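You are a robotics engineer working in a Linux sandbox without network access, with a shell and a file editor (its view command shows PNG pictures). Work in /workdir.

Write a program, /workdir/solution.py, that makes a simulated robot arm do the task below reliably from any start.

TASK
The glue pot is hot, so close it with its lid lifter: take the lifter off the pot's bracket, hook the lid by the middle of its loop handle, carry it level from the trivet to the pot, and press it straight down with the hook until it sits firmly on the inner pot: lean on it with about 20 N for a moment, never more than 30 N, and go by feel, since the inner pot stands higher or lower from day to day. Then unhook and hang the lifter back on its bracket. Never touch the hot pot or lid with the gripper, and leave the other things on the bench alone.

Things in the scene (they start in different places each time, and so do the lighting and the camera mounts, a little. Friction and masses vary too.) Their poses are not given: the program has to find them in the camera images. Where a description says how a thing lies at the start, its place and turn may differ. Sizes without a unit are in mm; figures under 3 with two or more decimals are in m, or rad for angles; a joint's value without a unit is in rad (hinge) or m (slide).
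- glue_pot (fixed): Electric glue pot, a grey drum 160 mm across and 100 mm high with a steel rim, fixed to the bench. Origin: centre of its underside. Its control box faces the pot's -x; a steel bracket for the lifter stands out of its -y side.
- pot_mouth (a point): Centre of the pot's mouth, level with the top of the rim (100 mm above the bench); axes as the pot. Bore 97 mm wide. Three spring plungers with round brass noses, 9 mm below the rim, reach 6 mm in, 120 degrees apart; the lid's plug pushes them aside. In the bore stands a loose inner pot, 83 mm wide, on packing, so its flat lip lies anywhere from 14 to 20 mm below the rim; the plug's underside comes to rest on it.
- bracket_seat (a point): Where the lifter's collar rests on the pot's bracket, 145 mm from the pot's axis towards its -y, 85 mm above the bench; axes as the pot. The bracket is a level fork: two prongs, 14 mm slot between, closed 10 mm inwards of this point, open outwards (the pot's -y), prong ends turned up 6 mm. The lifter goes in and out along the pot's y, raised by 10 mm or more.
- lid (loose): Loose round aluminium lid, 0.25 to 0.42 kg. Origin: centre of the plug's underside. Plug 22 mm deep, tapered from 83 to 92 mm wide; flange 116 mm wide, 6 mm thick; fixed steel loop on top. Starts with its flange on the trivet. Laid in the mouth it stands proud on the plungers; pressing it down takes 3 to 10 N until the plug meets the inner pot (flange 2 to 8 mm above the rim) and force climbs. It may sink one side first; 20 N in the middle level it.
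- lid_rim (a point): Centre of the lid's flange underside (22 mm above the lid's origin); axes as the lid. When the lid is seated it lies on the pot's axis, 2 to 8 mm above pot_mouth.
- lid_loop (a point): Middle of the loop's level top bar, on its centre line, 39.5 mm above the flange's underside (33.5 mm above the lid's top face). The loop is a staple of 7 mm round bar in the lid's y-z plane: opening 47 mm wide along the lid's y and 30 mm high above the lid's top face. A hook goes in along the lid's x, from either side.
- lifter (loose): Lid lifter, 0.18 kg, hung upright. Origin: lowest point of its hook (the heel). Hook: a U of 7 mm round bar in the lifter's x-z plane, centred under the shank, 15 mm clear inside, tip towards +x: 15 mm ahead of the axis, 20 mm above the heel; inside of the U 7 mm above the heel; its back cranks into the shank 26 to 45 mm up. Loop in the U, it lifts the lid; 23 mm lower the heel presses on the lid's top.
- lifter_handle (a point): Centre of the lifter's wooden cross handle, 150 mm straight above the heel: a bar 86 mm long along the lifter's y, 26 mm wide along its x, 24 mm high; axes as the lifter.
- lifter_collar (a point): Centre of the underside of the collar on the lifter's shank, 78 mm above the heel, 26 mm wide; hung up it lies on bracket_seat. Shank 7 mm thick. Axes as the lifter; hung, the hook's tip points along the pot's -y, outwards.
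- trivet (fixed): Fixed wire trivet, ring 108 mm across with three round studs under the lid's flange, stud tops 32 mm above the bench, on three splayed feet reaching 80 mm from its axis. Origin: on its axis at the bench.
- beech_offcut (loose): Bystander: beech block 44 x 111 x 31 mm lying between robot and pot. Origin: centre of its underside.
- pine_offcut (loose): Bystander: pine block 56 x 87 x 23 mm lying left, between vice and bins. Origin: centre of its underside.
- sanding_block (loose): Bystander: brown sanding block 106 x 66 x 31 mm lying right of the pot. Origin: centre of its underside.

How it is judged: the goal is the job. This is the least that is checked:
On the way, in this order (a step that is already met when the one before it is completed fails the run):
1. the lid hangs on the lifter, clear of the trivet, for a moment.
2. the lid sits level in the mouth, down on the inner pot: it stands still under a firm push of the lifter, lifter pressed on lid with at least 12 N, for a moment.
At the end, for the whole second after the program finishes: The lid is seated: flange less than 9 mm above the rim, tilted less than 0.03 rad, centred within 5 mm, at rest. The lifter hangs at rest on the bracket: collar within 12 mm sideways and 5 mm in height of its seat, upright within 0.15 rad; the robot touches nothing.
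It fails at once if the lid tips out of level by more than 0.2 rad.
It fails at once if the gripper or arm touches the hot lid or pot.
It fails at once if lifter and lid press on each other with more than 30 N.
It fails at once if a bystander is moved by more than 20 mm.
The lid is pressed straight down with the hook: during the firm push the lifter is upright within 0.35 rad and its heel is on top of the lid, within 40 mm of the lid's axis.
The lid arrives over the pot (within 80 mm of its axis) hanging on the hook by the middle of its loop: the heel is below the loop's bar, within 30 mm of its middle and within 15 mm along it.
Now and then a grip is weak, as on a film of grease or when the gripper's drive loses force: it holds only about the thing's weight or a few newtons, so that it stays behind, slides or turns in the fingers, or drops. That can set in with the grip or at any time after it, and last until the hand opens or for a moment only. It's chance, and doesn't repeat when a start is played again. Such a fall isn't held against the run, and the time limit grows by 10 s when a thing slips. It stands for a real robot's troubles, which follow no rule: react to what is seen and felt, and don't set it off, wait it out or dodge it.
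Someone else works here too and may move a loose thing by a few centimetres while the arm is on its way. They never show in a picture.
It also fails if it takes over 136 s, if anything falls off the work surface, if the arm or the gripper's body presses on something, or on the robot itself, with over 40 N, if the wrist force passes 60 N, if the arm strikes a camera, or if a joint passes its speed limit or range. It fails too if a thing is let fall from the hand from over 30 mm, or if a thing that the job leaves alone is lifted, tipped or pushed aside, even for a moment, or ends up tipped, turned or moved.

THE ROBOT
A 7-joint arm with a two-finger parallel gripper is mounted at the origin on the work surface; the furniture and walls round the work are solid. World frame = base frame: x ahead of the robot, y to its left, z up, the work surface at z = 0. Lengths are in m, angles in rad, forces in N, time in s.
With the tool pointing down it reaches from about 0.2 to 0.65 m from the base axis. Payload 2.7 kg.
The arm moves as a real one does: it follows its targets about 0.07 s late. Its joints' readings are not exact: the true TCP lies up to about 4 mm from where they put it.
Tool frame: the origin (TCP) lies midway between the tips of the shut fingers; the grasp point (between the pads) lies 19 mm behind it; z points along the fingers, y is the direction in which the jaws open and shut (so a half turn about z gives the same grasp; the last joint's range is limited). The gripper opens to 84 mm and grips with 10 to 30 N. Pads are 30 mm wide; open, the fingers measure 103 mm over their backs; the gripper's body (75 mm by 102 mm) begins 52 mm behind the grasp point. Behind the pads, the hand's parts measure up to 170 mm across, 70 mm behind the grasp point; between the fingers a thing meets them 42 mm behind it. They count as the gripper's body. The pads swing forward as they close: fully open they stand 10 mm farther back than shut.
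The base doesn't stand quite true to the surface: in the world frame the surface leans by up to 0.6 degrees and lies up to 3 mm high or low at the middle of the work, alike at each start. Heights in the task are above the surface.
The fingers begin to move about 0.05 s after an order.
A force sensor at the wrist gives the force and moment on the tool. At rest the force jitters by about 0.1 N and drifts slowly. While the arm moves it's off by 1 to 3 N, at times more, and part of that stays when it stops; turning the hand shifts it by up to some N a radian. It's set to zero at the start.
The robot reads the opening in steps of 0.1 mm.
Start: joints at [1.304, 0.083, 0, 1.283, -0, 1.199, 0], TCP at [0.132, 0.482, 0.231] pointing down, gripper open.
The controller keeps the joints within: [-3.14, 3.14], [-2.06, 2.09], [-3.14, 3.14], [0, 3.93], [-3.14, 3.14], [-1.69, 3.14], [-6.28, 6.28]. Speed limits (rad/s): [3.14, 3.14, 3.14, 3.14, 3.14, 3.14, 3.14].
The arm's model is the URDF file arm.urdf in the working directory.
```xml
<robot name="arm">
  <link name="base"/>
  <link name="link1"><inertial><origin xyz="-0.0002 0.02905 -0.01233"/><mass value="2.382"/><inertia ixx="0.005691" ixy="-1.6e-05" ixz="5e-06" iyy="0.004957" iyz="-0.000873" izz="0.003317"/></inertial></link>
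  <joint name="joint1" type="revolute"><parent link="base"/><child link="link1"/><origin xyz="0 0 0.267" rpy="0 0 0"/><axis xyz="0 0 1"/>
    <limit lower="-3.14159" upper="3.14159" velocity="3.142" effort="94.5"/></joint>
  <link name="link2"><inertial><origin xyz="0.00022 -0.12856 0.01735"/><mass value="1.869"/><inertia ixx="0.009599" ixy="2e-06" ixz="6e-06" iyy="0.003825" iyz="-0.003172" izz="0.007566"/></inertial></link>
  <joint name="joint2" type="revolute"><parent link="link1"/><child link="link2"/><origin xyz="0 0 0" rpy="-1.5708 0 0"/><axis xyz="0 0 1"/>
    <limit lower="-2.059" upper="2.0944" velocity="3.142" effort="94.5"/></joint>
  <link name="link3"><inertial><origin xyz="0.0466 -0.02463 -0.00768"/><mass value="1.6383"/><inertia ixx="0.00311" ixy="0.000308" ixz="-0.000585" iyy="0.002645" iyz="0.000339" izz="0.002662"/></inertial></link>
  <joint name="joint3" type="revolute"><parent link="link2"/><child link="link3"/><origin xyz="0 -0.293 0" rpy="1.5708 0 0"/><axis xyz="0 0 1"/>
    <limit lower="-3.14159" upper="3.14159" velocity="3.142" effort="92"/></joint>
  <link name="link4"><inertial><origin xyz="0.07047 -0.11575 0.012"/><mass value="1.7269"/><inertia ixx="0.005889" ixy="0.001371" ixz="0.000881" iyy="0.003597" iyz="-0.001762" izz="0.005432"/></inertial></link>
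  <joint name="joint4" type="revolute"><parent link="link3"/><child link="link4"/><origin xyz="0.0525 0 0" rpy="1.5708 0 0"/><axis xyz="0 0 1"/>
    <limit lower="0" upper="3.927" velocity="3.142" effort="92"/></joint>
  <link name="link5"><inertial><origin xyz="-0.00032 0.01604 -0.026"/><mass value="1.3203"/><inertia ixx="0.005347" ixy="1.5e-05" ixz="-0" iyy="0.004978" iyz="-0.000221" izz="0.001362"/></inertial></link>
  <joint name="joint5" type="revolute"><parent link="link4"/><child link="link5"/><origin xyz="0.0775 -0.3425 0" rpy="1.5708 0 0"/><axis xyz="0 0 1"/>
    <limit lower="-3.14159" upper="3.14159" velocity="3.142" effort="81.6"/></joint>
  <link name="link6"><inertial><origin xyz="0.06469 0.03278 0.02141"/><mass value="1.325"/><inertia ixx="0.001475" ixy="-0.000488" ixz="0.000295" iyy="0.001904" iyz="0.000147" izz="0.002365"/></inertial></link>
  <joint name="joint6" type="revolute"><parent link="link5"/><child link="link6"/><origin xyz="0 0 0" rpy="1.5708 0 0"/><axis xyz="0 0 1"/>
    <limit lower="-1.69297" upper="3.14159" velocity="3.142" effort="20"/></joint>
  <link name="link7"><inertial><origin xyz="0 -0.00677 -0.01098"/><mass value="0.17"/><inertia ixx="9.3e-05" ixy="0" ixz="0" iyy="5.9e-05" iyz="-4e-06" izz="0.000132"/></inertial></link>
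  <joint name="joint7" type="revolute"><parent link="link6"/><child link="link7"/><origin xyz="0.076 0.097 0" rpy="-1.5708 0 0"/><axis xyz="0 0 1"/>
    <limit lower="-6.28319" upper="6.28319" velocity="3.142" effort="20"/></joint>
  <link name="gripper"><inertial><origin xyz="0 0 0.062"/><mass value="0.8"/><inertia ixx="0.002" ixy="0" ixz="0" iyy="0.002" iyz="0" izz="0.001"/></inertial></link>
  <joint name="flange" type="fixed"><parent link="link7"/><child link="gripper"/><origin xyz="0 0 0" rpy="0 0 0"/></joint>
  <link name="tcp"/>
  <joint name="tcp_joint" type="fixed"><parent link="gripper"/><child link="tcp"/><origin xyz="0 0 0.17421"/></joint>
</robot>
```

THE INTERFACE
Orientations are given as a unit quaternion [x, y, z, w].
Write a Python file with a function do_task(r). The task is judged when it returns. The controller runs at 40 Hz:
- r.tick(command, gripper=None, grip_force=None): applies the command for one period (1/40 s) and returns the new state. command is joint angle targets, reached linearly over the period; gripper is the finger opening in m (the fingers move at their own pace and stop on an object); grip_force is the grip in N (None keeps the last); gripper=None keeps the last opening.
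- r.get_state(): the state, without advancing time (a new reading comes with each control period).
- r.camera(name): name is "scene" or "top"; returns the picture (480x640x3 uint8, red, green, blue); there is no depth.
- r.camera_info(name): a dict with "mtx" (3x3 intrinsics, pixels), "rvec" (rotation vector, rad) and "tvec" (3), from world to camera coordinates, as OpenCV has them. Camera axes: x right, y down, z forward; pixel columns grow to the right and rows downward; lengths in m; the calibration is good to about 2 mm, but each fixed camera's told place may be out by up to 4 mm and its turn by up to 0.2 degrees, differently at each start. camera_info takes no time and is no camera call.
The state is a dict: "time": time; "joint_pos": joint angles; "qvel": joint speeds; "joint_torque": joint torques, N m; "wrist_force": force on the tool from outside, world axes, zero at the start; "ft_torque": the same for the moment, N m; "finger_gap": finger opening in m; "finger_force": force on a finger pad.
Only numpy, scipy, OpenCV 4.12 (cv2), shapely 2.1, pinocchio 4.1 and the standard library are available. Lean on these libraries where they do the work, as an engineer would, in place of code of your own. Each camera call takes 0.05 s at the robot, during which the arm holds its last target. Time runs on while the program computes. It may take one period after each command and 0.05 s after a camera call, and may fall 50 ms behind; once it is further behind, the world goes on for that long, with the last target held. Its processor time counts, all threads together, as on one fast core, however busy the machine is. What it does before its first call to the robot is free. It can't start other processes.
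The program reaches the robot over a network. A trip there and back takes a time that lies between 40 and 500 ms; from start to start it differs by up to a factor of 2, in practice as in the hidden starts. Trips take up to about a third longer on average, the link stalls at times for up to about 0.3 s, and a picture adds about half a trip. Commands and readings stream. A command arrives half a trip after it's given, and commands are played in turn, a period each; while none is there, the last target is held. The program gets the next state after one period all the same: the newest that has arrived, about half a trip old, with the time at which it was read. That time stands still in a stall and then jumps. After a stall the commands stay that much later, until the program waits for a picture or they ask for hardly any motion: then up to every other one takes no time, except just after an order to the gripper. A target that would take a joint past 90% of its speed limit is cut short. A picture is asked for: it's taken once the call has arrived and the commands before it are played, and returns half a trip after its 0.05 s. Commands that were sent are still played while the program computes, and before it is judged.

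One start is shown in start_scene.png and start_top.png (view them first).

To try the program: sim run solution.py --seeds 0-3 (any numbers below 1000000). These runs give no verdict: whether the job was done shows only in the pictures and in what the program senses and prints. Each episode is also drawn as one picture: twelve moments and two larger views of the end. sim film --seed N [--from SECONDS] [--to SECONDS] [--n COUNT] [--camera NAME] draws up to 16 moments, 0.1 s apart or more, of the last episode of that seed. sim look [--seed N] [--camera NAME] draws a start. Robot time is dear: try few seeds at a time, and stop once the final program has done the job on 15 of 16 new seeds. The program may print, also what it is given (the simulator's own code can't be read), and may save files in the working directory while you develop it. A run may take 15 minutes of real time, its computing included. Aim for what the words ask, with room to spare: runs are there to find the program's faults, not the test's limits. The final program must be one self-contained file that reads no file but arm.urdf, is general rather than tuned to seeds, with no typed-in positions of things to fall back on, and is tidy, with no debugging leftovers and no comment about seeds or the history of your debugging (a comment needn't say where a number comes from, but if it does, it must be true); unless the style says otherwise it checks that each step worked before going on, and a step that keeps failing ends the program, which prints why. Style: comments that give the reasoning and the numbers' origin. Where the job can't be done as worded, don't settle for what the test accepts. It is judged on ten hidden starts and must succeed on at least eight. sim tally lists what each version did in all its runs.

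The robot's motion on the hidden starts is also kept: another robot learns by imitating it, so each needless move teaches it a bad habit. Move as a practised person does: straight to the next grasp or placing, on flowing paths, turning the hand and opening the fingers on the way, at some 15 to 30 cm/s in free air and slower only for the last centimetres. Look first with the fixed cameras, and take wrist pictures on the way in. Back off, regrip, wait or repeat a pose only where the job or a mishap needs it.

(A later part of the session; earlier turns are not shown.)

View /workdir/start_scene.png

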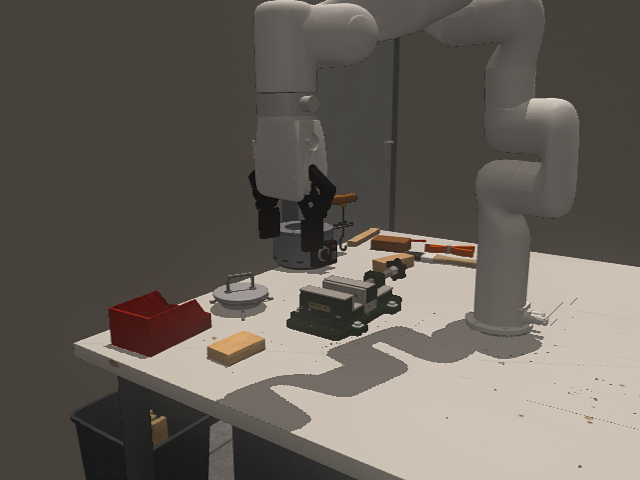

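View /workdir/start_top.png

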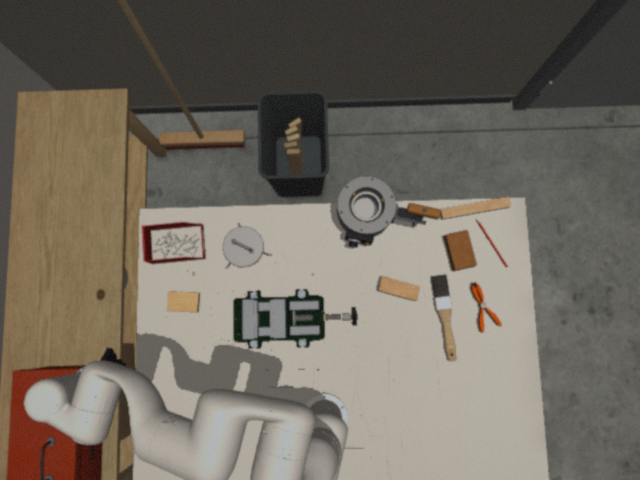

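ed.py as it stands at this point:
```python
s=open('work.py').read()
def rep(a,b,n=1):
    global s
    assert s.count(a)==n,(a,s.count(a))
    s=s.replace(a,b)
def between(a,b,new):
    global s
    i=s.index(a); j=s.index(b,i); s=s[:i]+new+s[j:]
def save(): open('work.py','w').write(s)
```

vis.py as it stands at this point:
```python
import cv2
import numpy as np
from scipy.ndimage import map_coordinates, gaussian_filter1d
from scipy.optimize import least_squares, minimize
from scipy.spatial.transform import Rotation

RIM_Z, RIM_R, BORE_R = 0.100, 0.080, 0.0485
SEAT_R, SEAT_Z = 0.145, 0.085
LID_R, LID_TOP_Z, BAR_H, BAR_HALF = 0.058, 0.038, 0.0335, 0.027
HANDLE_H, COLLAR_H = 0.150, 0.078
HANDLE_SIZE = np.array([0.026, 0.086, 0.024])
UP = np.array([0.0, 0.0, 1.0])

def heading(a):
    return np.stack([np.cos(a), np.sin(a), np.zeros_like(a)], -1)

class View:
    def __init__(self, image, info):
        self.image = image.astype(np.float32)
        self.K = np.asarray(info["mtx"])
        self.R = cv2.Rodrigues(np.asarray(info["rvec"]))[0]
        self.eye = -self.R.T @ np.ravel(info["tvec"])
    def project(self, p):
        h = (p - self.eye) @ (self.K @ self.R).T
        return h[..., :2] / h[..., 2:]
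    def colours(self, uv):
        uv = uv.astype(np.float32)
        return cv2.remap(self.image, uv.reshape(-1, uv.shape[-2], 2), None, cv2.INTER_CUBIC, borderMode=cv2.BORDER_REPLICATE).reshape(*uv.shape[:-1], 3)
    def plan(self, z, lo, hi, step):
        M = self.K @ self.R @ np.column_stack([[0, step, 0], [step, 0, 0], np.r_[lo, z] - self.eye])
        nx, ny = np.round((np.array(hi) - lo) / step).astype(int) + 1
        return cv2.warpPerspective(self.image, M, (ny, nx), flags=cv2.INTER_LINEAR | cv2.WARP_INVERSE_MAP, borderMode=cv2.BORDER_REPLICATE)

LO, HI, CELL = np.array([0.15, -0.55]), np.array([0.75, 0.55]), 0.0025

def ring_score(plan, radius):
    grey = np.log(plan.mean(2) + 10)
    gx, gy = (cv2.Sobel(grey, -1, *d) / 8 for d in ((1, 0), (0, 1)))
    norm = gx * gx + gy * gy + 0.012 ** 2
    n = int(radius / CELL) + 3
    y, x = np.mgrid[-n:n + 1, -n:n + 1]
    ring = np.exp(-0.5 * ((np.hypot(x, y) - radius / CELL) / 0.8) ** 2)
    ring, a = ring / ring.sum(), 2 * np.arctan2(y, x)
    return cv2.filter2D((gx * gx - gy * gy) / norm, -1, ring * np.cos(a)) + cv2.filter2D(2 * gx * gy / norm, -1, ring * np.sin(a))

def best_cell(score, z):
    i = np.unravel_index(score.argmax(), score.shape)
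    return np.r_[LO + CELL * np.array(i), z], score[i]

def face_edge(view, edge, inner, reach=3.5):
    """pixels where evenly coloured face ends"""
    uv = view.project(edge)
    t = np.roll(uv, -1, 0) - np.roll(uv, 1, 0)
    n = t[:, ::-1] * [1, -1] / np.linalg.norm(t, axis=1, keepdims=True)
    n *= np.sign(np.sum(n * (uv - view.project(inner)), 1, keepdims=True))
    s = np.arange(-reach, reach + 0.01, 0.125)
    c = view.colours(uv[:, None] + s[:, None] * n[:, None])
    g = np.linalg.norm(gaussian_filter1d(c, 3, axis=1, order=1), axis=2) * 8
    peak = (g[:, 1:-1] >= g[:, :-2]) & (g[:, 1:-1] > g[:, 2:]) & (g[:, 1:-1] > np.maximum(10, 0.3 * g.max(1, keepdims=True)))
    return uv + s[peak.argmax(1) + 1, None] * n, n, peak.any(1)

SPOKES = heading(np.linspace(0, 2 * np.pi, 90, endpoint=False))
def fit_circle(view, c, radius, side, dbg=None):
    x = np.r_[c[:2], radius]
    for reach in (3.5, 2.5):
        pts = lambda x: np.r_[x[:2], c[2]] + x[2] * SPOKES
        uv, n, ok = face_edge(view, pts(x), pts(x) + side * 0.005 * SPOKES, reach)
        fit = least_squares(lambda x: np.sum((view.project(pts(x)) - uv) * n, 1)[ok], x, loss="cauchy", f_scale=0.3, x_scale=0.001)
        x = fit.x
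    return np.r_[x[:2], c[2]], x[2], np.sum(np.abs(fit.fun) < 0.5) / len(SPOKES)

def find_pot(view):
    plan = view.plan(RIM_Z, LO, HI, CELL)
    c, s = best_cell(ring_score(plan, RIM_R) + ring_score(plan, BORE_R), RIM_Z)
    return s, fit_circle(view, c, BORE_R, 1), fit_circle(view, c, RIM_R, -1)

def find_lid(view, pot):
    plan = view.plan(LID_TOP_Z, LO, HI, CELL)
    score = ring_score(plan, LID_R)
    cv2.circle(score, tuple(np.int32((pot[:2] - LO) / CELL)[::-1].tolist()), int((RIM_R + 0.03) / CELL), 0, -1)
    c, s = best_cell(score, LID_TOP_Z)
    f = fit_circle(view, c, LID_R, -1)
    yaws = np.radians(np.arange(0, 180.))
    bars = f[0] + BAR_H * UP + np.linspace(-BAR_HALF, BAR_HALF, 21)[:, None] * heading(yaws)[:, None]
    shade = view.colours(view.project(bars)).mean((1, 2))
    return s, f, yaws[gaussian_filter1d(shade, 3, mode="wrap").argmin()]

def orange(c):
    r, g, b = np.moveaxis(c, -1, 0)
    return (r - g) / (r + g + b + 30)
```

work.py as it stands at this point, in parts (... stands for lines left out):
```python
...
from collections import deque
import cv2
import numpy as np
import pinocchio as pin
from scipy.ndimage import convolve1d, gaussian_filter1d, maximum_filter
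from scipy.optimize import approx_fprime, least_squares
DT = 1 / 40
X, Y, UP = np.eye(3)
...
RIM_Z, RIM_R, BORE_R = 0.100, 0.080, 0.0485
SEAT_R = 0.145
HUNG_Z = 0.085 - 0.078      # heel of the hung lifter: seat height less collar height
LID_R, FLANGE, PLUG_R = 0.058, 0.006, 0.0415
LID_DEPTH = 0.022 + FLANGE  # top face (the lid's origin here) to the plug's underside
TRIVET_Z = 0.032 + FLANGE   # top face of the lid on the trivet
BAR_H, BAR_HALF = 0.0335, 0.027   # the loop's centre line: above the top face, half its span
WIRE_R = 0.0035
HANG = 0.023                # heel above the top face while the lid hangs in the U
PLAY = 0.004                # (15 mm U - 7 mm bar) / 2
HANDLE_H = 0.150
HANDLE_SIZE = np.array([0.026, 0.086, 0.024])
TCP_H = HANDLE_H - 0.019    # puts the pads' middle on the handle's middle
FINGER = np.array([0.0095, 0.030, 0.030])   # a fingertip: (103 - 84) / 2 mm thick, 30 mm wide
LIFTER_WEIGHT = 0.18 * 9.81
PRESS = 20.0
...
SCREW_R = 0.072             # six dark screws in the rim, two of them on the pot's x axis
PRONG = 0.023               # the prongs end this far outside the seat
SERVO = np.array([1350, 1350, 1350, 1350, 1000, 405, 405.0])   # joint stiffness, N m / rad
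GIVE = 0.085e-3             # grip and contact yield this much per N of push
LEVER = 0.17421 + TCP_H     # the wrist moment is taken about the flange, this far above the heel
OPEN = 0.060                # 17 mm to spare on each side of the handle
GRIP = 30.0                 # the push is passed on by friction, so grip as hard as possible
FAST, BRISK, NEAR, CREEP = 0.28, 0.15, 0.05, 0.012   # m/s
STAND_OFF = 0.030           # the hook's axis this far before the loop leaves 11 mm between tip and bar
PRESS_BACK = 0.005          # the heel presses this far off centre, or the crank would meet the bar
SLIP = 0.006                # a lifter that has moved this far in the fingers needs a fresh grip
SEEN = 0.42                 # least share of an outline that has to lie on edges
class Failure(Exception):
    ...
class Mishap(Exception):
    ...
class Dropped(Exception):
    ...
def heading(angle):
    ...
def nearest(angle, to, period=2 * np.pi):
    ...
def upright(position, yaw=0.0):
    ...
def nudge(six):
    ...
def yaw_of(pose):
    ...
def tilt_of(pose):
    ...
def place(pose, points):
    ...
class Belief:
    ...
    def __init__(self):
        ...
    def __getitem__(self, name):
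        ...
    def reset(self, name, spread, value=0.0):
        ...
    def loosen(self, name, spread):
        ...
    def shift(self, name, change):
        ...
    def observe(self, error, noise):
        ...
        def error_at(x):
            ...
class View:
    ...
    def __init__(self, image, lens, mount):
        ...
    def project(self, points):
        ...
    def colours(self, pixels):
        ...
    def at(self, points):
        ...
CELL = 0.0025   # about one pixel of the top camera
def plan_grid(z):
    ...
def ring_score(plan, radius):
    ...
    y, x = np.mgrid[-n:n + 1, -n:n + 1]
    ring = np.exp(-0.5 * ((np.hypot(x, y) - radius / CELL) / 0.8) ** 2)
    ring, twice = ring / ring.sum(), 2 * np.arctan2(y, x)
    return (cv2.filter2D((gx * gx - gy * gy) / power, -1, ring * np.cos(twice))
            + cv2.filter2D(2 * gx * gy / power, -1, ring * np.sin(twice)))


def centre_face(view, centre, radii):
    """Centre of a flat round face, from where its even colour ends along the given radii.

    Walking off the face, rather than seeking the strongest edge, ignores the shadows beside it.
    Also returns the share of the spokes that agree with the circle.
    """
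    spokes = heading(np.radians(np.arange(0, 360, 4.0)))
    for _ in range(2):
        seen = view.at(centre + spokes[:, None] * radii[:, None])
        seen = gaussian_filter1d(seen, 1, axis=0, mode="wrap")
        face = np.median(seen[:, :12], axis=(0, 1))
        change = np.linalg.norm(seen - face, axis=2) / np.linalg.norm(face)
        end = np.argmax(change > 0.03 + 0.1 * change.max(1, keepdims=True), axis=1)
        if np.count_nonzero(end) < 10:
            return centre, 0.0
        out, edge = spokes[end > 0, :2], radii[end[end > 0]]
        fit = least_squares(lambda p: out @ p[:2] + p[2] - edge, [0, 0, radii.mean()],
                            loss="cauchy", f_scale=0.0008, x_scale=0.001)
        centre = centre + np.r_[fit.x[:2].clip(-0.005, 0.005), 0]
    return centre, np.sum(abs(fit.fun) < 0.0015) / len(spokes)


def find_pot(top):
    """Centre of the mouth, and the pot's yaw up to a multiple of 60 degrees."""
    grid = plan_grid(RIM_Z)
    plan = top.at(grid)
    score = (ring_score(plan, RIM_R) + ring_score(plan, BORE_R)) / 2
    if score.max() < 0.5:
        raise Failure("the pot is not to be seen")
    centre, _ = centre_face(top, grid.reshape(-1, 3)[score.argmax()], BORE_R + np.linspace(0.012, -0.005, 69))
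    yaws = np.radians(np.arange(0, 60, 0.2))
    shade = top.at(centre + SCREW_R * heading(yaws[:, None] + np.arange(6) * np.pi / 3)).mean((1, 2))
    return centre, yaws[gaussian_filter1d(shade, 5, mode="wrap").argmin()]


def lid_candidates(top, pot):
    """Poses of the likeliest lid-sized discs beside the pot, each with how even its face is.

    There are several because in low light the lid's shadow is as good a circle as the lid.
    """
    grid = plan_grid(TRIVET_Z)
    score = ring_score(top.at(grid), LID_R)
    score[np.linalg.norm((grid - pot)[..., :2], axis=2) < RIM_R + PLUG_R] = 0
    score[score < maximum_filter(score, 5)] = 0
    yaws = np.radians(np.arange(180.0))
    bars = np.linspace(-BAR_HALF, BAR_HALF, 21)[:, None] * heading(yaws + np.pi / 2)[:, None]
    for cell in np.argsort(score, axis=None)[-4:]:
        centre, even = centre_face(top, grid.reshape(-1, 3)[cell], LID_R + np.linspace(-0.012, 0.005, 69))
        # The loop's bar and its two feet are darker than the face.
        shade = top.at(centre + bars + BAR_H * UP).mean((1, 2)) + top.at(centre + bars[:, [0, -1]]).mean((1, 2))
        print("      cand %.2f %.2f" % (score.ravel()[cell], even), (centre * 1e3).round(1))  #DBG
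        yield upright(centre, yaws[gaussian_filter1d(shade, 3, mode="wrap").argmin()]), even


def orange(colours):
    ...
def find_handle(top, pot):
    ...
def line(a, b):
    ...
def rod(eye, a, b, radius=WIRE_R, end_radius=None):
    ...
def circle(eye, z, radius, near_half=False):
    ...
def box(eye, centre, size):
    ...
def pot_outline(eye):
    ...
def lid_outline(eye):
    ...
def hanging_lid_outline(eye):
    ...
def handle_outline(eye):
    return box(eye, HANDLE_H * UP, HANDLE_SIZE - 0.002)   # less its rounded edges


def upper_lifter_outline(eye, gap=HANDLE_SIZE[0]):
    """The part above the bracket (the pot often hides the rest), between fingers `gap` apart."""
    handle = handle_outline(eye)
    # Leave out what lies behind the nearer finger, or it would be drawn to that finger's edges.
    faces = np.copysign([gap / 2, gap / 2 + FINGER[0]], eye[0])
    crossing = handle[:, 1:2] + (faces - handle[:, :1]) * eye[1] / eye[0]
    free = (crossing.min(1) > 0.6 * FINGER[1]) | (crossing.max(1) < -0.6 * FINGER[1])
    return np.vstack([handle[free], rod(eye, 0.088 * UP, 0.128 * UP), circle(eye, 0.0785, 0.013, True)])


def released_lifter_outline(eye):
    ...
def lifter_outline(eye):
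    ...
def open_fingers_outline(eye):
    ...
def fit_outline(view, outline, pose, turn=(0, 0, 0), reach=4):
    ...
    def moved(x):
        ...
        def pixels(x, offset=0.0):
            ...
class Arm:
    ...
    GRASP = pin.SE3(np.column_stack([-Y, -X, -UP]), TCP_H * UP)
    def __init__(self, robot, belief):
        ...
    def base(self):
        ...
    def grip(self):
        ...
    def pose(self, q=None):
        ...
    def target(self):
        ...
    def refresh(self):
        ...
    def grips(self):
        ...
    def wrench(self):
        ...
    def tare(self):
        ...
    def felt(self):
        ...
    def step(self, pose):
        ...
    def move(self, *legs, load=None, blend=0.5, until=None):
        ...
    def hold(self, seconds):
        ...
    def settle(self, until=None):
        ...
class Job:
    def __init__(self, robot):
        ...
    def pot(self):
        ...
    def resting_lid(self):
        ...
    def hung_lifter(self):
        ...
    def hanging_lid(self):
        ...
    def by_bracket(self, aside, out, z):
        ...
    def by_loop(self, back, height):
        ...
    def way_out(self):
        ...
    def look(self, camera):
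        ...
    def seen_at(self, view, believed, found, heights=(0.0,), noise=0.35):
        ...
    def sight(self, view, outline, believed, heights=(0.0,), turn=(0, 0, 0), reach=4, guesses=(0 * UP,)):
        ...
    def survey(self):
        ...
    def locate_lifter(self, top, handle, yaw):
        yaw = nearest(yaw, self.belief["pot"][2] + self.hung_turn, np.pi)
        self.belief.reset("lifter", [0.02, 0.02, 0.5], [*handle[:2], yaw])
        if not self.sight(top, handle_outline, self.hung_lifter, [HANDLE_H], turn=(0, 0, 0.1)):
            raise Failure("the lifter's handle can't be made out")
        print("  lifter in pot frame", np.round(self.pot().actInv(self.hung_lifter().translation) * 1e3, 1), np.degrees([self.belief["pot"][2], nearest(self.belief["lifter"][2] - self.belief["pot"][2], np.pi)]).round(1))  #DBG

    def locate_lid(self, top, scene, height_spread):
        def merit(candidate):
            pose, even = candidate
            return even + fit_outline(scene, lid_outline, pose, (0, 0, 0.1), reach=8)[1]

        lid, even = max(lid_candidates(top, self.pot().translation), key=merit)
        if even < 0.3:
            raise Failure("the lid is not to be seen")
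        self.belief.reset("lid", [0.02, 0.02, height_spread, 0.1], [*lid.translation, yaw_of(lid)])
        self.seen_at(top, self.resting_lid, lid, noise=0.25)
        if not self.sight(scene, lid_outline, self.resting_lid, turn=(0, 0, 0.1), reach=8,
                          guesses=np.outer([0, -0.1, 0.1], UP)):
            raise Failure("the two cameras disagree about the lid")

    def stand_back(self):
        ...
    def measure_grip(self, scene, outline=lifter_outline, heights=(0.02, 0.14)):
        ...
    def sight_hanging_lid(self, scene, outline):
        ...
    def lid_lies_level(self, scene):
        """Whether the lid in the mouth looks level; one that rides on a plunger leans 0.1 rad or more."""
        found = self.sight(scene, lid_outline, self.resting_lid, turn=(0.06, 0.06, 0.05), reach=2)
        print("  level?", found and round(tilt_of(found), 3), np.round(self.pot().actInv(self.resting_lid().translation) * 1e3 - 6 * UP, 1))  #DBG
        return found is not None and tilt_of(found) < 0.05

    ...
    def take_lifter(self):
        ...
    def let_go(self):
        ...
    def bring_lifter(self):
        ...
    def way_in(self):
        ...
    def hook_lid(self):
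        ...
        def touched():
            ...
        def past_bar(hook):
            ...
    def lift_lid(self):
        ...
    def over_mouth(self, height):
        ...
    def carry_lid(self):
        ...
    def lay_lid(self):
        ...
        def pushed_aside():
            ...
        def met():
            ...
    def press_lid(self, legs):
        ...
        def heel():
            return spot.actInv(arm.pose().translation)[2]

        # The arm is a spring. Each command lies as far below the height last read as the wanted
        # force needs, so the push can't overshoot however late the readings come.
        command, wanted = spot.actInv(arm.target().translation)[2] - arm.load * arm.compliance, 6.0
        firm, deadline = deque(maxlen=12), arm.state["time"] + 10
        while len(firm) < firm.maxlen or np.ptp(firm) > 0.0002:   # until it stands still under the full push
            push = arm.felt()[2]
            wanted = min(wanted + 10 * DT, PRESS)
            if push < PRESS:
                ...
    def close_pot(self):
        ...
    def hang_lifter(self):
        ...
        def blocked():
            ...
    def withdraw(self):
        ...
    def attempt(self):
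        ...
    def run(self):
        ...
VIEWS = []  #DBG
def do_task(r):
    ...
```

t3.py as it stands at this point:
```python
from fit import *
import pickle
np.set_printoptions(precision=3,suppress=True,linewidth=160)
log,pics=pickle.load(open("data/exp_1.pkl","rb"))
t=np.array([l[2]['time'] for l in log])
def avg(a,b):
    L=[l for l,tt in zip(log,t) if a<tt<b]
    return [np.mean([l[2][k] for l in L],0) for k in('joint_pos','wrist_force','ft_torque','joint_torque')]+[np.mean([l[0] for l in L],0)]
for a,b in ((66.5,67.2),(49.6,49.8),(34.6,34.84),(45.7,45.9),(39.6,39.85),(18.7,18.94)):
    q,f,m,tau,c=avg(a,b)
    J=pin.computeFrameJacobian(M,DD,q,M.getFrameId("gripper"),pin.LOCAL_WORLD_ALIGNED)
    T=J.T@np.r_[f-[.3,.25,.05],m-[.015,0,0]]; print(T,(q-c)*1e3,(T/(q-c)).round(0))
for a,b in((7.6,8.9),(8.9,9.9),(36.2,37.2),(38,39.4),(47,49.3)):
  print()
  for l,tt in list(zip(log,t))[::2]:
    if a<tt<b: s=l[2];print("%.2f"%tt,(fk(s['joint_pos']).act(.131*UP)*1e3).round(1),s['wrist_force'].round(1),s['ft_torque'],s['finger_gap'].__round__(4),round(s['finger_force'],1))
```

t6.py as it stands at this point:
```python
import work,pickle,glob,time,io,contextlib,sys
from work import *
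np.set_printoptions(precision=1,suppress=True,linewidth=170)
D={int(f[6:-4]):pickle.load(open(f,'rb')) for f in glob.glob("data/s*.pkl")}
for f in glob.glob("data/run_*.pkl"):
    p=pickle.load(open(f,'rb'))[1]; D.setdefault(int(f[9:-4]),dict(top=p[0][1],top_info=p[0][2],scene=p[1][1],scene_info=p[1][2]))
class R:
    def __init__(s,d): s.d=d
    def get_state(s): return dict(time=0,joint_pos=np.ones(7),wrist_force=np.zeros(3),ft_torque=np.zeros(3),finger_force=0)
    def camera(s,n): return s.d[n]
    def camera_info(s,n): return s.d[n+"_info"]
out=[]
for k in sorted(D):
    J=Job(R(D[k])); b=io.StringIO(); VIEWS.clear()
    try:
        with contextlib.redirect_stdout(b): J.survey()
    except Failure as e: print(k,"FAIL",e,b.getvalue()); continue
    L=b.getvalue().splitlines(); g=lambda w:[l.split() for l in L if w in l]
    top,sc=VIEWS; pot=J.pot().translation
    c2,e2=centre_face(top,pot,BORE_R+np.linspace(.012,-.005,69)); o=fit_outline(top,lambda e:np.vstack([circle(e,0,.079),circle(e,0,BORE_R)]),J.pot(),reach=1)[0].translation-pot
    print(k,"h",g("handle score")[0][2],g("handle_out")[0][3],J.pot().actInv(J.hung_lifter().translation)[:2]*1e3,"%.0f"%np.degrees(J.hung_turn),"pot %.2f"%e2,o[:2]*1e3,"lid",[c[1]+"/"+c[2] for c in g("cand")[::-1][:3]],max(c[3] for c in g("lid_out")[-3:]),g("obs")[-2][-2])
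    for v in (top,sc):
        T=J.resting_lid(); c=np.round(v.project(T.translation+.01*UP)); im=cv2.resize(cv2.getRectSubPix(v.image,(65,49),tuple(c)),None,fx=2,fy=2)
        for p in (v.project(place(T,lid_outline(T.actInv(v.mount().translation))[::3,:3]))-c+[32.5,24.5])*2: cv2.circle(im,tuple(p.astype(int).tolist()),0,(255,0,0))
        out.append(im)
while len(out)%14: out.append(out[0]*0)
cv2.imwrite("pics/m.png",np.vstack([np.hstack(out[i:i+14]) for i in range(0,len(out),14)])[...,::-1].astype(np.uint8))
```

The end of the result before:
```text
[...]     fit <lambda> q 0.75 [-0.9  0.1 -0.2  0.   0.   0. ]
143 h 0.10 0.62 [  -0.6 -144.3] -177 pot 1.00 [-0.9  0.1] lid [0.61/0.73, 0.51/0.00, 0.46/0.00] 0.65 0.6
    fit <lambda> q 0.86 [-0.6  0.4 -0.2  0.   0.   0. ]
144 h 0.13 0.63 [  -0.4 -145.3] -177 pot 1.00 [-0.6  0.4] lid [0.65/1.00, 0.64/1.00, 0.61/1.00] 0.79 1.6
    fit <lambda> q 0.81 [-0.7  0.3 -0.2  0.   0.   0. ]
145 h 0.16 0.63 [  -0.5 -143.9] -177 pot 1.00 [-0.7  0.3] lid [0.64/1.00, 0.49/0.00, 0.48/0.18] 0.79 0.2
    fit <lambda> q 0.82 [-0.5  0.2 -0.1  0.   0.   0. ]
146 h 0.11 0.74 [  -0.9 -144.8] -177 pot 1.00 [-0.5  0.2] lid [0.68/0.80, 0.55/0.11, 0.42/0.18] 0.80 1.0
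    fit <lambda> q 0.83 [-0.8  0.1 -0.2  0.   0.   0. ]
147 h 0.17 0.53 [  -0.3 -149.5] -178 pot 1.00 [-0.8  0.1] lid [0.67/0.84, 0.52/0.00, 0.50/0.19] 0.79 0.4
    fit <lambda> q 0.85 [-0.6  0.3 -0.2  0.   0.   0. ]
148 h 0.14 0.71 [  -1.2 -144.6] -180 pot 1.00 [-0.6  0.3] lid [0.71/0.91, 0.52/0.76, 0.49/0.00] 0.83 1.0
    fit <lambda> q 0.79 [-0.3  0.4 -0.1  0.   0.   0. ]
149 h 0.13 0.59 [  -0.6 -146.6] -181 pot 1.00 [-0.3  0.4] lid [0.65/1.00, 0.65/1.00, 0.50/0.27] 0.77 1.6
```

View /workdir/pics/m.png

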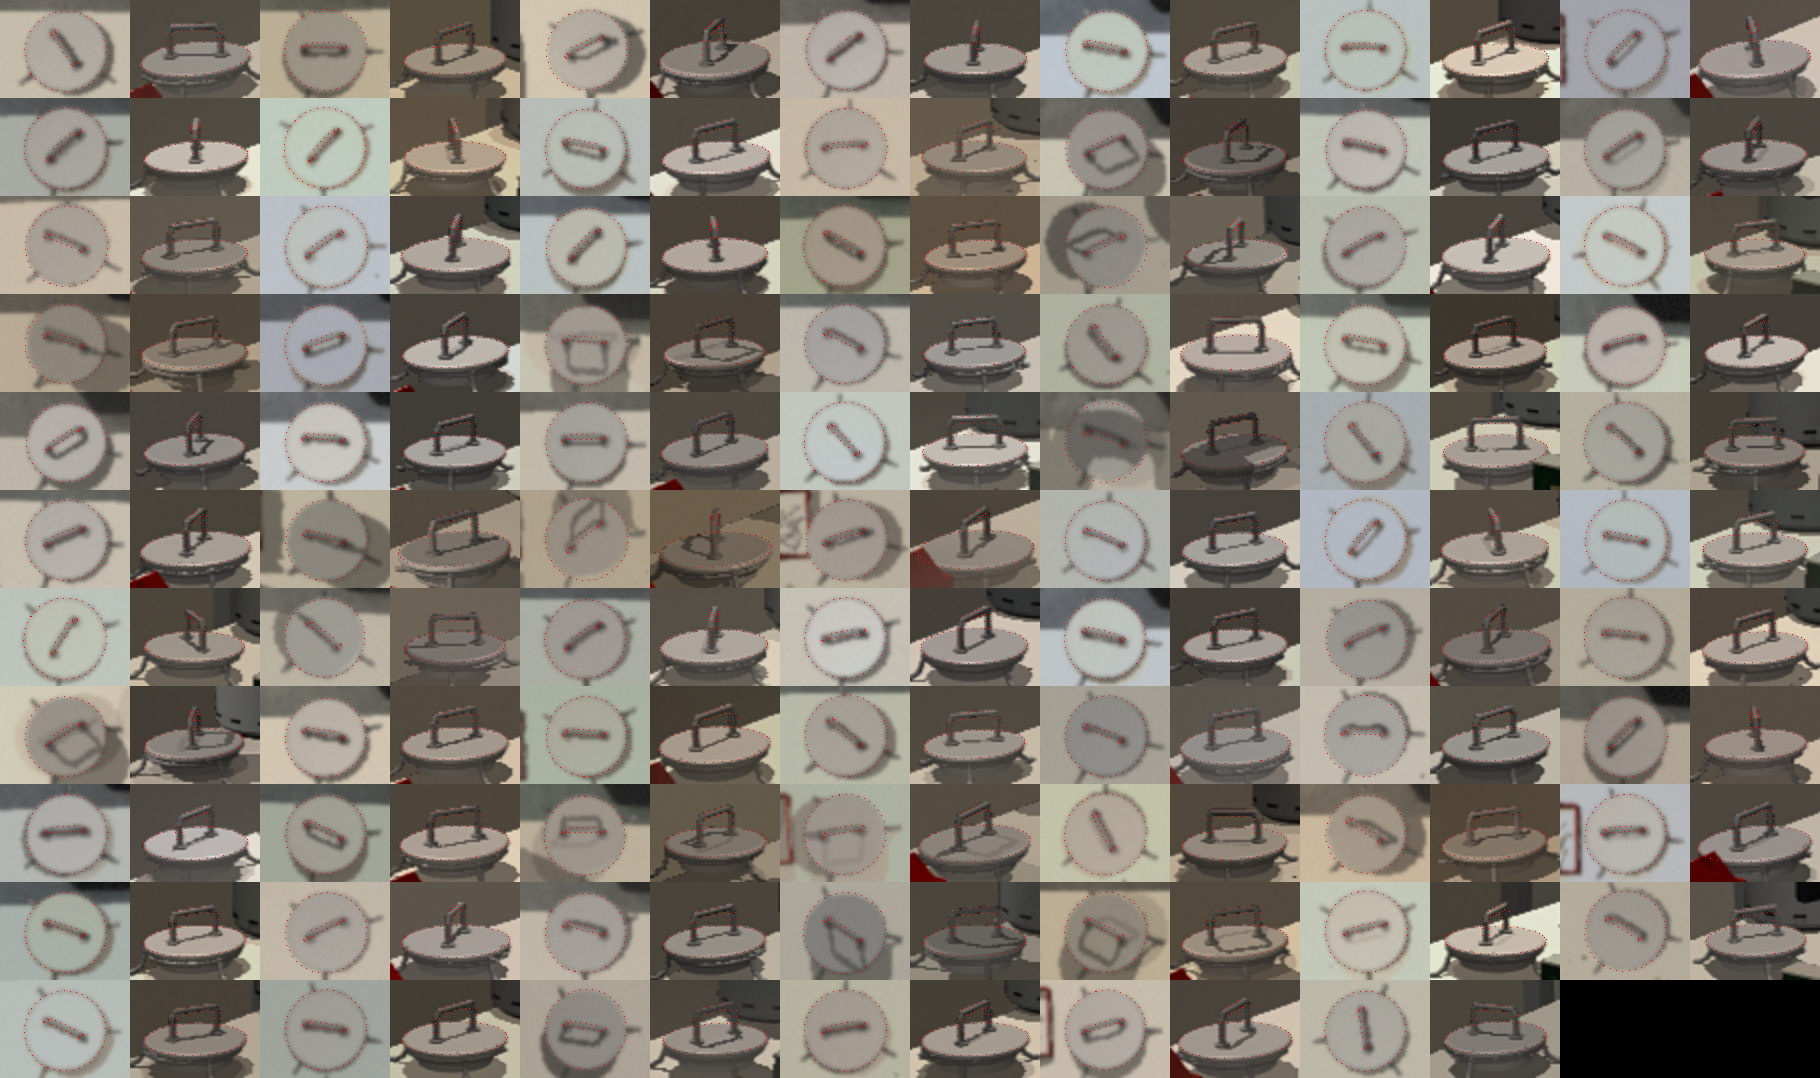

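```bash
cd /workdir; sed -n '1,/^out=\[\]/p' t6.py > t7.py; cat >> t7.py <<'E'
work.print=lambda *a,**k:None
def rs(plan,radius,eps,col,w):
    g=np.log((plan if col else plan.mean(2,keepdims=True).repeat(3,2)).clip(0)+10)
    gx,gy=cv2.Sobel(g,-1,1,0),cv2.Sobel(g,-1,0,1)
    xx,yy,xy=(gx*gx).mean(2),(gy*gy).mean(2),(gx*gy).mean(2); p=xx+yy+eps**2
    n=int(radius/CELL)+4; y,x=np.mgrid[-n:n+1,-n:n+1]; r=np.exp(-.5*((np.hypot(x,y)-radius/CELL)/w)**2); r/=r.sum(); t=2*np.arctan2(y,x)
    a,b=(xx-yy)/p,2*xy/p; m=np.hypot(a,b)+1e-6
    f=lambda i,k: cv2.filter2D(i,-1,r*k)
    s2=f(a,np.cos(t))+f(b,np.sin(t)); s4=f((a*a-b*b)/m,np.cos(2*t))+f(2*a*b/m,np.sin(2*t))
    return s2,(s2+s4)/2,s4
res={};H=[]
for k in sorted(D):
    J=Job(R(D[k])); VIEWS.clear(); J.survey(); top=VIEWS[0]; grid=plan_grid(TRIVET_Z); plan=top.at(grid)
    d=np.linalg.norm(grid-J.resting_lid().translation,axis=2); ok=np.linalg.norm((grid-J.pot().translation)[...,:2],axis=2)>.1215
    for v in [(.058,.1,0,.8),(.057,.1,1,.8),(.057,.05,1,.8),(.057,.05,0,.8),(.056,.05,1,.8),(.057,.05,1,1.2)]:
        for i,s in enumerate(rs(plan,*v)): res.setdefault((v,i),[]).append(s[d<.004].max()/s[(d>.012)&ok].max())
    red=View(3*(top.image[...,[0]*3]-top.image[...,[1]*3]),top.lens,top.mount)
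    h,y=find_handle(top,J.pot().translation); row=[]
    for sc in (1/3,1/6):
        P,q=fit_outline(View(red.image*sc,top.lens,top.mount),handle_outline,upright((*h[:2],HUNG_Z),y),(0,0,.1),2)
        row+=[*(J.pot().actInv(P.act(.15*UP))[:2]*1e3),np.degrees(nearest(yaw_of(P)-yaw_of(J.pot()),0,np.pi)),q*100]
    H.append(row)
for k,r in res.items(): print(k,np.sort(r)[:5].round(2).astype(float).round(2).tolist(),round(np.median(r),2))
for f in (np.mean,np.std,np.min,np.max): print(f(H,0))
E
python3 t7.py
```

```text
((0.058, 0.1, 0, 0.8), 0) [0.94, 0.95, 0.98, 0.98, 1.1] 1.3
((0.058, 0.1, 0, 0.8), 1) [0.97, 1.06, 1.1, 1.12, 1.16] 1.55
((0.058, 0.1, 0, 0.8), 2) [1.0, 1.07, 1.07, 1.14, 1.2] 1.66
((0.057, 0.1, 1, 0.8), 0) [0.97, 1.07, 1.08, 1.1, 1.1] 1.36
((0.057, 0.1, 1, 0.8), 1) [1.1, 1.13, 1.17, 1.2, 1.27] 1.61
((0.057, 0.1, 1, 0.8), 2) [1.08, 1.08, 1.18, 1.28, 1.3] 1.75
((0.057, 0.05, 1, 0.8), 0) [1.03, 1.09, 1.15, 1.19, 1.2] 1.39
((0.057, 0.05, 1, 0.8), 1) [1.16, 1.18, 1.2, 1.22, 1.27] 1.57
((0.057, 0.05, 1, 0.8), 2) [1.08, 1.09, 1.24, 1.32, 1.33] 1.68
((0.057, 0.05, 0, 0.8), 0) [1.0, 1.07, 1.1, 1.11, 1.14] 1.38
((0.057, 0.05, 0, 0.8), 1) [1.13, 1.13, 1.17, 1.21, 1.26] 1.57
((0.057, 0.05, 0, 0.8), 2) [1.05, 1.07, 1.16, 1.24, 1.3] 1.69
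((0.056, 0.05, 1, 0.8), 0) [1.0, 1.16, 1.2, 1.21, 1.22] 1.42
((0.056, 0.05, 1, 0.8), 1) [1.22, 1.22, 1.3, 1.31, 1.33] 1.62
((0.056, 0.05, 1, 0.8), 2) [1.13, 1.15, 1.18, 1.31, 1.38] 1.76
((0.057, 0.05, 1, 1.2), 0) [0.99, 1.1, 1.13, 1.14, 1.16] 1.38
((0.057, 0.05, 1, 1.2), 1) [1.15, 1.19, 1.21, 1.24, 1.25] 1.54
((0.057, 0.05, 1, 1.2), 2) [1.07, 1.11, 1.26, 1.29, 1.29] 1.66
[   0.6 -145.8    4.1   45.4    0.4 -145.5    3.9   38.4]
[0.9 1.2 2.9 5.6 0.9 1.2 3.  5.8]
[  -1.7 -148.3   -3.4   32.1   -1.9 -148.2   -3.4   22.3]
[   2.2 -143.7    8.9   61.1    2.1 -143.     8.7   53.4]
```

```bash
cd /workdir; sed -n '1,/^out=\[\]/p' t6.py > t7.py; cat >> t7.py <<'E'
work.print=lambda *a,**k:None
res={}
for k in sorted(D):
    J=Job(R(D[k])); VIEWS.clear(); J.survey(); top=VIEWS[0]
    red=View((top.image[...,[0]*3]-top.image[...,[1]*3])*2,top.lens,top.mount)
    h,y=find_handle(top,J.pot().translation)
    for n,v in (("rgb",top),("red",red)):
      for w,l in ((.026,.086),(.025,.083),(.024,.081),(.027,.083)):
        def o(e):
            c=np.array([(a*w/2,b*l/2,.156) for a,b in ((1,1),(1,-1),(-1,-1),(-1,1))]); return np.vstack([line(c[i-1],c[i]) for i in range(4)])
        P,q=fit_outline(v,o,upright((*h[:2],HUNG_Z),y),(0,0,.1),2)
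        res.setdefault((n,w,l),[]).append([*(J.pot().actInv(P.act(.15*UP))[:2]*1e3),np.degrees(nearest(yaw_of(P)-yaw_of(J.pot()),0,np.pi)),q*100])
    res.setdefault("coarse",[]).append([*(J.pot().actInv(h)[:2]*1e3),np.degrees(nearest(y-yaw_of(J.pot()),0,np.pi)),0])
for k,H in res.items(): print(k,*[f(H,0) for f in (np.mean,np.std,np.min,np.max)])
E
python3 t7.py
```

```text
('rgb', 0.026, 0.086) [  -0.6 -144.6   -0.9   66.5] [0.7 0.8 2.3 5.5] [  -2.3 -147.5   -5.3   52.6] [   1.6 -143.1    5.3   80.7]
('rgb', 0.025, 0.083) [  -0.1 -145.6   -0.6   68.3] [0.5 0.7 2.3 6.1] [  -1.2 -146.8   -4.9   52.5] [   0.9 -143.     3.5   81.1]
('rgb', 0.024, 0.081) [   0.4 -146.1    0.2   68.4] [0.5 0.8 2.1 7.1] [  -0.8 -147.4   -3.8   48.2] [   1.7 -143.1    5.4   83.2]
('rgb', 0.027, 0.083) [  -1.  -145.7   -0.7   68.3] [0.7 0.6 2.2 5.6] [  -2.3 -146.7   -5.8   53.3] [   1.4 -143.9    5.6   84.1]
('red', 0.026, 0.086) [  -0.6 -144.7    0.9   71.2] [0.5 0.7 1.7 8.1] [  -1.6 -147.3   -2.4   54.3] [   0.5 -142.9    3.9   87.9]
('red', 0.025, 0.083) [  -0.5 -144.9    0.7   81.4] [0.5 0.5 1.8 4.1] [  -1.5 -146.    -2.6   66.9] [   0.5 -143.3    3.9   88.7]
('red', 0.024, 0.081) [  -0.3 -145.1    0.6   78.3] [0.4 0.8 1.8 5.4] [  -1.3 -147.4   -2.7   61.4] [   0.6 -142.9    3.8   87.7]
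('red', 0.027, 0.083) [  -0.8 -144.9    0.6   66.4] [0.6 0.5 1.9 6.4] [  -2.1 -146.2   -3.    52.1] [   0.5 -143.1    4.7   83.2]
coarse [   0.3 -145.3    1.3    0. ] [0.8 1.2 3.6 0. ] [  -1.5 -147.8   -5.6    0. ] [   1.8 -142.4    6.8    0. ]
```

```bash
cd /workdir; python3 - <<'E'
from ed import *
between("def ring_score","def centre_face",'''def ring_score(plan, radius):
    """For each cell, how well edges run round it at this radius (up to 1), whatever their contrast."""
    shade = np.log(plan.clip(0) + 10)
    slope = cv2.Sobel(shade, -1, 1, 0) + 1j * cv2.Sobel(shade, -1, 0, 1)
    # Squaring drops which side is the darker; the constant keeps pixel noise from counting.
    edge = np.mean(slope ** 2, axis=2) / (np.mean(abs(slope) ** 2, axis=2) + 0.05 ** 2)
    n = int(radius / CELL) + 3
    y, x = np.mgrid[-n:n + 1, -n:n + 1]
    ring = np.exp(-0.5 * ((np.hypot(x, y) - radius / CELL) / 0.8) ** 2)
    score = 0
    # The higher harmonic is stricter about direction, which marks down square things.
    for harmonic, field in ((2, edge), (4, edge ** 2 / (abs(edge) + 1e-6))):
        kernel = ring / ring.sum() * np.exp(1j * harmonic * np.arctan2(y, x))
        score += (cv2.filter2D(field.real, -1, kernel.real) + cv2.filter2D(field.imag, -1, kernel.imag)) / 2
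    return score


''')
rep("ring_score(top.at(grid), LID_R)","ring_score(top.at(grid), LID_R - 0.002)   # the flat face ends at the rounded edge")
rep("ring_score(plan, RIM_R) +","ring_score(plan, RIM_R - 0.001) +")
rep("    if score.max() < 0.5:\n","    print('      pot score %.2f' % score.max())  #DBG\n    if score.max() < 0.4:\n")
rep("if even < 0.3:","if even < 0.1:")
rep('''        self.seen_at(top, self.resting_lid, lid, noise=0.25)''','''        self.seen_at(top, self.resting_lid, lid, noise=0.22 / even)   # shadows on the face blur its centre''')
rep('''    return box(eye, HANDLE_H * UP, HANDLE_SIZE - 0.002)   # less its rounded edges
''','''    """From above only the lit top shows, which the rounded edges make a little smaller."""
    corners = np.array([(x * 0.0125, y * 0.0415, HANDLE_H + 0.006) for x, y in ((1, 1), (1, -1), (-1, -1), (-1, 1))])
    return np.vstack([line(corners[i - 1], corners[i]) for i in range(4)])
''')
rep("    handle = handle_outline(eye)\n","    handle = box(eye, HANDLE_H * UP, HANDLE_SIZE - 0.002)   # less its rounded edges\n")
rep('''        if not self.sight(top, handle_outline, self.hung_lifter, [HANDLE_H], turn=(0, 0, 0.1)):''','''        # In red less green, the bracket and the shadows next to the handle vanish.
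        wood = View(2 * (top.image[..., [0, 0, 0]] - top.image[..., [1, 1, 1]]), top.lens, top.mount)
        if not self.sight(wood, handle_outline, self.hung_lifter, [HANDLE_H], turn=(0, 0, 0.1), reach=2):''')
rep('''            wanted = min(wanted + 10 * DT, PRESS)
''','''            # The slow last 2 N make up for what the spring model misses; the sensor has the last word.
            wanted = min(wanted + (10 if wanted < PRESS - 1 else 2.5) * DT, PRESS + 2)
''')
rep("The slow last 2 N make","The slow last newtons make")
rep('''turn=(0.06, 0.06, 0.05), reach=2)''','''turn=(0.06, 0.06, 0.05), reach=3,
                           guesses=0.1 * np.array([0 * X, X, -X, Y, -Y]))''')
rep("tilt_of(found) < 0.05","tilt_of(found) < 0.065")
save()
E
python3 t6.py | grep -E "FAIL|^(20|106|111|112|133|123) "
sed -n '1,/^out=\[\]/p' t6.py > t7.py; cat >> t7.py <<'E'
work.print=lambda *a,**k:None
ps=[]
for k in sorted(D):
    J=Job(R(D[k])); p=J.look("top").at(plan_grid(RIM_Z)); ps.append(((ring_score(p,.079)+ring_score(p,BORE_R))/2).max())
print("pot min",min(ps))
np.set_printoptions(precision=3)
for f in ["data/exp_1.pkl"]+sorted(glob.glob("data/run_*.pkl")):
    log,p=pickle.load(open(f,'rb'))[:2]; d=dict(top=p[0][1],top_info=p[0][2],scene=p[1][1],scene_info=p[1][2])
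    J=Job(R(d)); J.survey(); d['scene']=p[2][1]; J.sight(J.look("scene"),pot_outline,J.pot)
    for n,im,_,s,_ in p:
        if s['wrist_force'][2]>12:
            d['scene']=im; v=J.look("scene"); T=J.arm.pose(s['joint_pos'])
            r=[fit_outline(v,lid_outline,upright((*J.pot().translation[:2],T.translation[2]+.0015),yaw_of(T))*nudge(np.r_[0,0,0,g]),(.06,.06,.05),3) for g in .1*np.array([0*X,X,-X,Y,-Y])]
            ff=np.array([l[2]['finger_force'] for l in log]); i=np.where(ff>25)[0]
            print(f,np.array([tilt_of(a) for a,b in r]),np.array([b for a,b in r]),"-> %.3f"%tilt_of(max(r,key=lambda a:a[1])[0]),ff[i[0]:i[-1]].min().round(1))
E
python3 t7.py
```

```text
20 h 0.11 0.84 [  -0.1 -145.9] -177 pot 0.83 [-0.6  0.3] lid ['0.57/0.52', '0.43/0.00', '0.34/0.10'] 0.68 0.1
106 h 0.14 0.80 [  -0.3 -144.7] -177 pot 0.63 [-0.6 -0.1] lid ['0.45/0.29', '0.34/0.00', '0.33/0.00'] 0.69 2.0
111 h 0.13 0.82 [  -0.5 -143.1] -176 pot 0.63 [0.  1.3] lid ['0.53/0.43', '0.38/0.41', '0.30/0.00'] 0.64 0.5
112 h 0.13 0.83 [  -1.1 -144.4] -177 pot 1.00 [-0.6  0.3] lid ['0.57/0.89', '0.44/0.00', '0.31/0.00'] 0.69 0.1
123 h 0.14 0.77 [  -0.4 -144. ] -179 pot 0.98 [-0.9 -0.1] lid ['0.71/0.56', '0.48/0.47', '0.42/0.14'] 0.68 1.5
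133 h 0.16 0.86 [  -0.8 -145.7] -177 pot 0.90 [-0.8  0.3] lid ['0.53/0.57', '0.38/0.33', '0.35/0.22'] 0.80 0.8
pot min 0.6781302
data/exp_1.pkl [0.042 0.11  0.105 0.086 0.147] [0.501 0.515 0.53  0.524 0.755] -> 0.147 17.0
data/run_0.pkl [0.02  0.049 0.117 0.11  0.091] [0.734 0.512 0.579 0.569 0.554] -> 0.020 30.1
data/run_1.pkl [0.014 0.094 0.021 0.015 0.069] [0.763 0.596 0.715 0.762 0.577] -> 0.014 29.9
data/run_10.pkl [0.026 0.068 0.025 0.026 0.063] [0.723 0.628 0.726 0.724 0.588] -> 0.025 30.4
data/run_11.pkl [0.038 0.096 0.09  0.056 0.037] [0.691 0.578 0.572 0.659 0.64 ] -> 0.038 30.2
data/run_12.pkl [0.014 0.048 0.057 0.081 0.102] [0.743 0.557 0.62  0.465 0.525] -> 0.014 29.4
data/run_14.pkl [0.028 0.043 0.056 0.078 0.043] [0.635 0.564 0.584 0.595 0.589] -> 0.028 31.1
data/run_15.pkl [0.014 0.077 0.058 0.081 0.056] [0.735 0.657 0.734 0.611 0.647] -> 0.014 29.3
data/run_16.pkl [0.017 0.094 0.105 0.085 0.104] [0.651 0.605 0.57  0.611 0.56 ] -> 0.017 30.2
data/run_17.pkl [0.018 0.073 0.096 0.073 0.065] [0.708 0.636 0.618 0.638 0.602] -> 0.018 0.0
data/run_17.pkl [0.011 0.071 0.094 0.064 0.025] [0.718 0.555 0.618 0.653 0.679] -> 0.011 0.0
data/run_2.pkl [0.036 0.097 0.035 0.075 0.093] [0.723 0.632 0.681 0.597 0.679] -> 0.036 30.6
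data/run_21.pkl [0.014 0.099 0.071 0.019 0.092] [0.793 0.579 0.568 0.673 0.603] -> 0.014 29.7
data/run_22.pkl [0.013 0.022 0.066 0.02  0.115] [0.673 0.662 0.614 0.663 0.54 ] -> 0.013 30.7
data/run_23.pkl [0.037 0.037 0.067 0.11  0.125] [0.748 0.722 0.647 0.574 0.623] -> 0.037 29.7
data/run_24.pkl [0.018 0.069 0.11  0.102 0.083] [0.741 0.669 0.657 0.621 0.611] -> 0.018 30.2
data/run_25.pkl [0.012 0.103 0.088 0.053 0.108] [0.751 0.594 0.673 0.571 0.611] -> 0.012 5.5
data/run_26.pkl [0.015 0.095 0.105 0.03  0.127] [0.734 0.547 0.574 0.749 0.545] -> 0.030 30.7
data/run_27.pkl [0.013 0.066 0.041 0.101 0.111] [0.759 0.553 0.629 0.633 0.601] -> 0.013 30.2
data/run_3.pkl [0.011 0.075 0.081 0.073 0.076] [0.556 0.573 0.498 0.563 0.555] -> 0.075 29.9
data/run_4.pkl [0.015 0.074 0.07  0.094 0.086] [0.699 0.553 0.584 0.562 0.542] -> 0.015 28.8
data/run_5.pkl [0.016 0.09  0.105 0.015 0.074] [0.782 0.533 0.611 0.774 0.624] -> 0.016 30.5
data/run_6.pkl [0.019 0.096 0.09  0.079 0.04 ] [0.709 0.583 0.529 0.595 0.598] -> 0.019 29.7
data/run_7.pkl [0.018 0.068 0.128 0.071 0.065] [0.673 0.646 0.625 0.655 0.625] -> 0.018 30.1
data/run_8.pkl [0.005 0.12  0.103 0.121 0.078] [0.628 0.523 0.565 0.535 0.602] -> 0.005 29.5
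data/run_9.pkl [0.018 0.091 0.055 0.018 0.061] [0.748 0.581 0.651 0.743 0.62 ] -> 0.018 30.4
```

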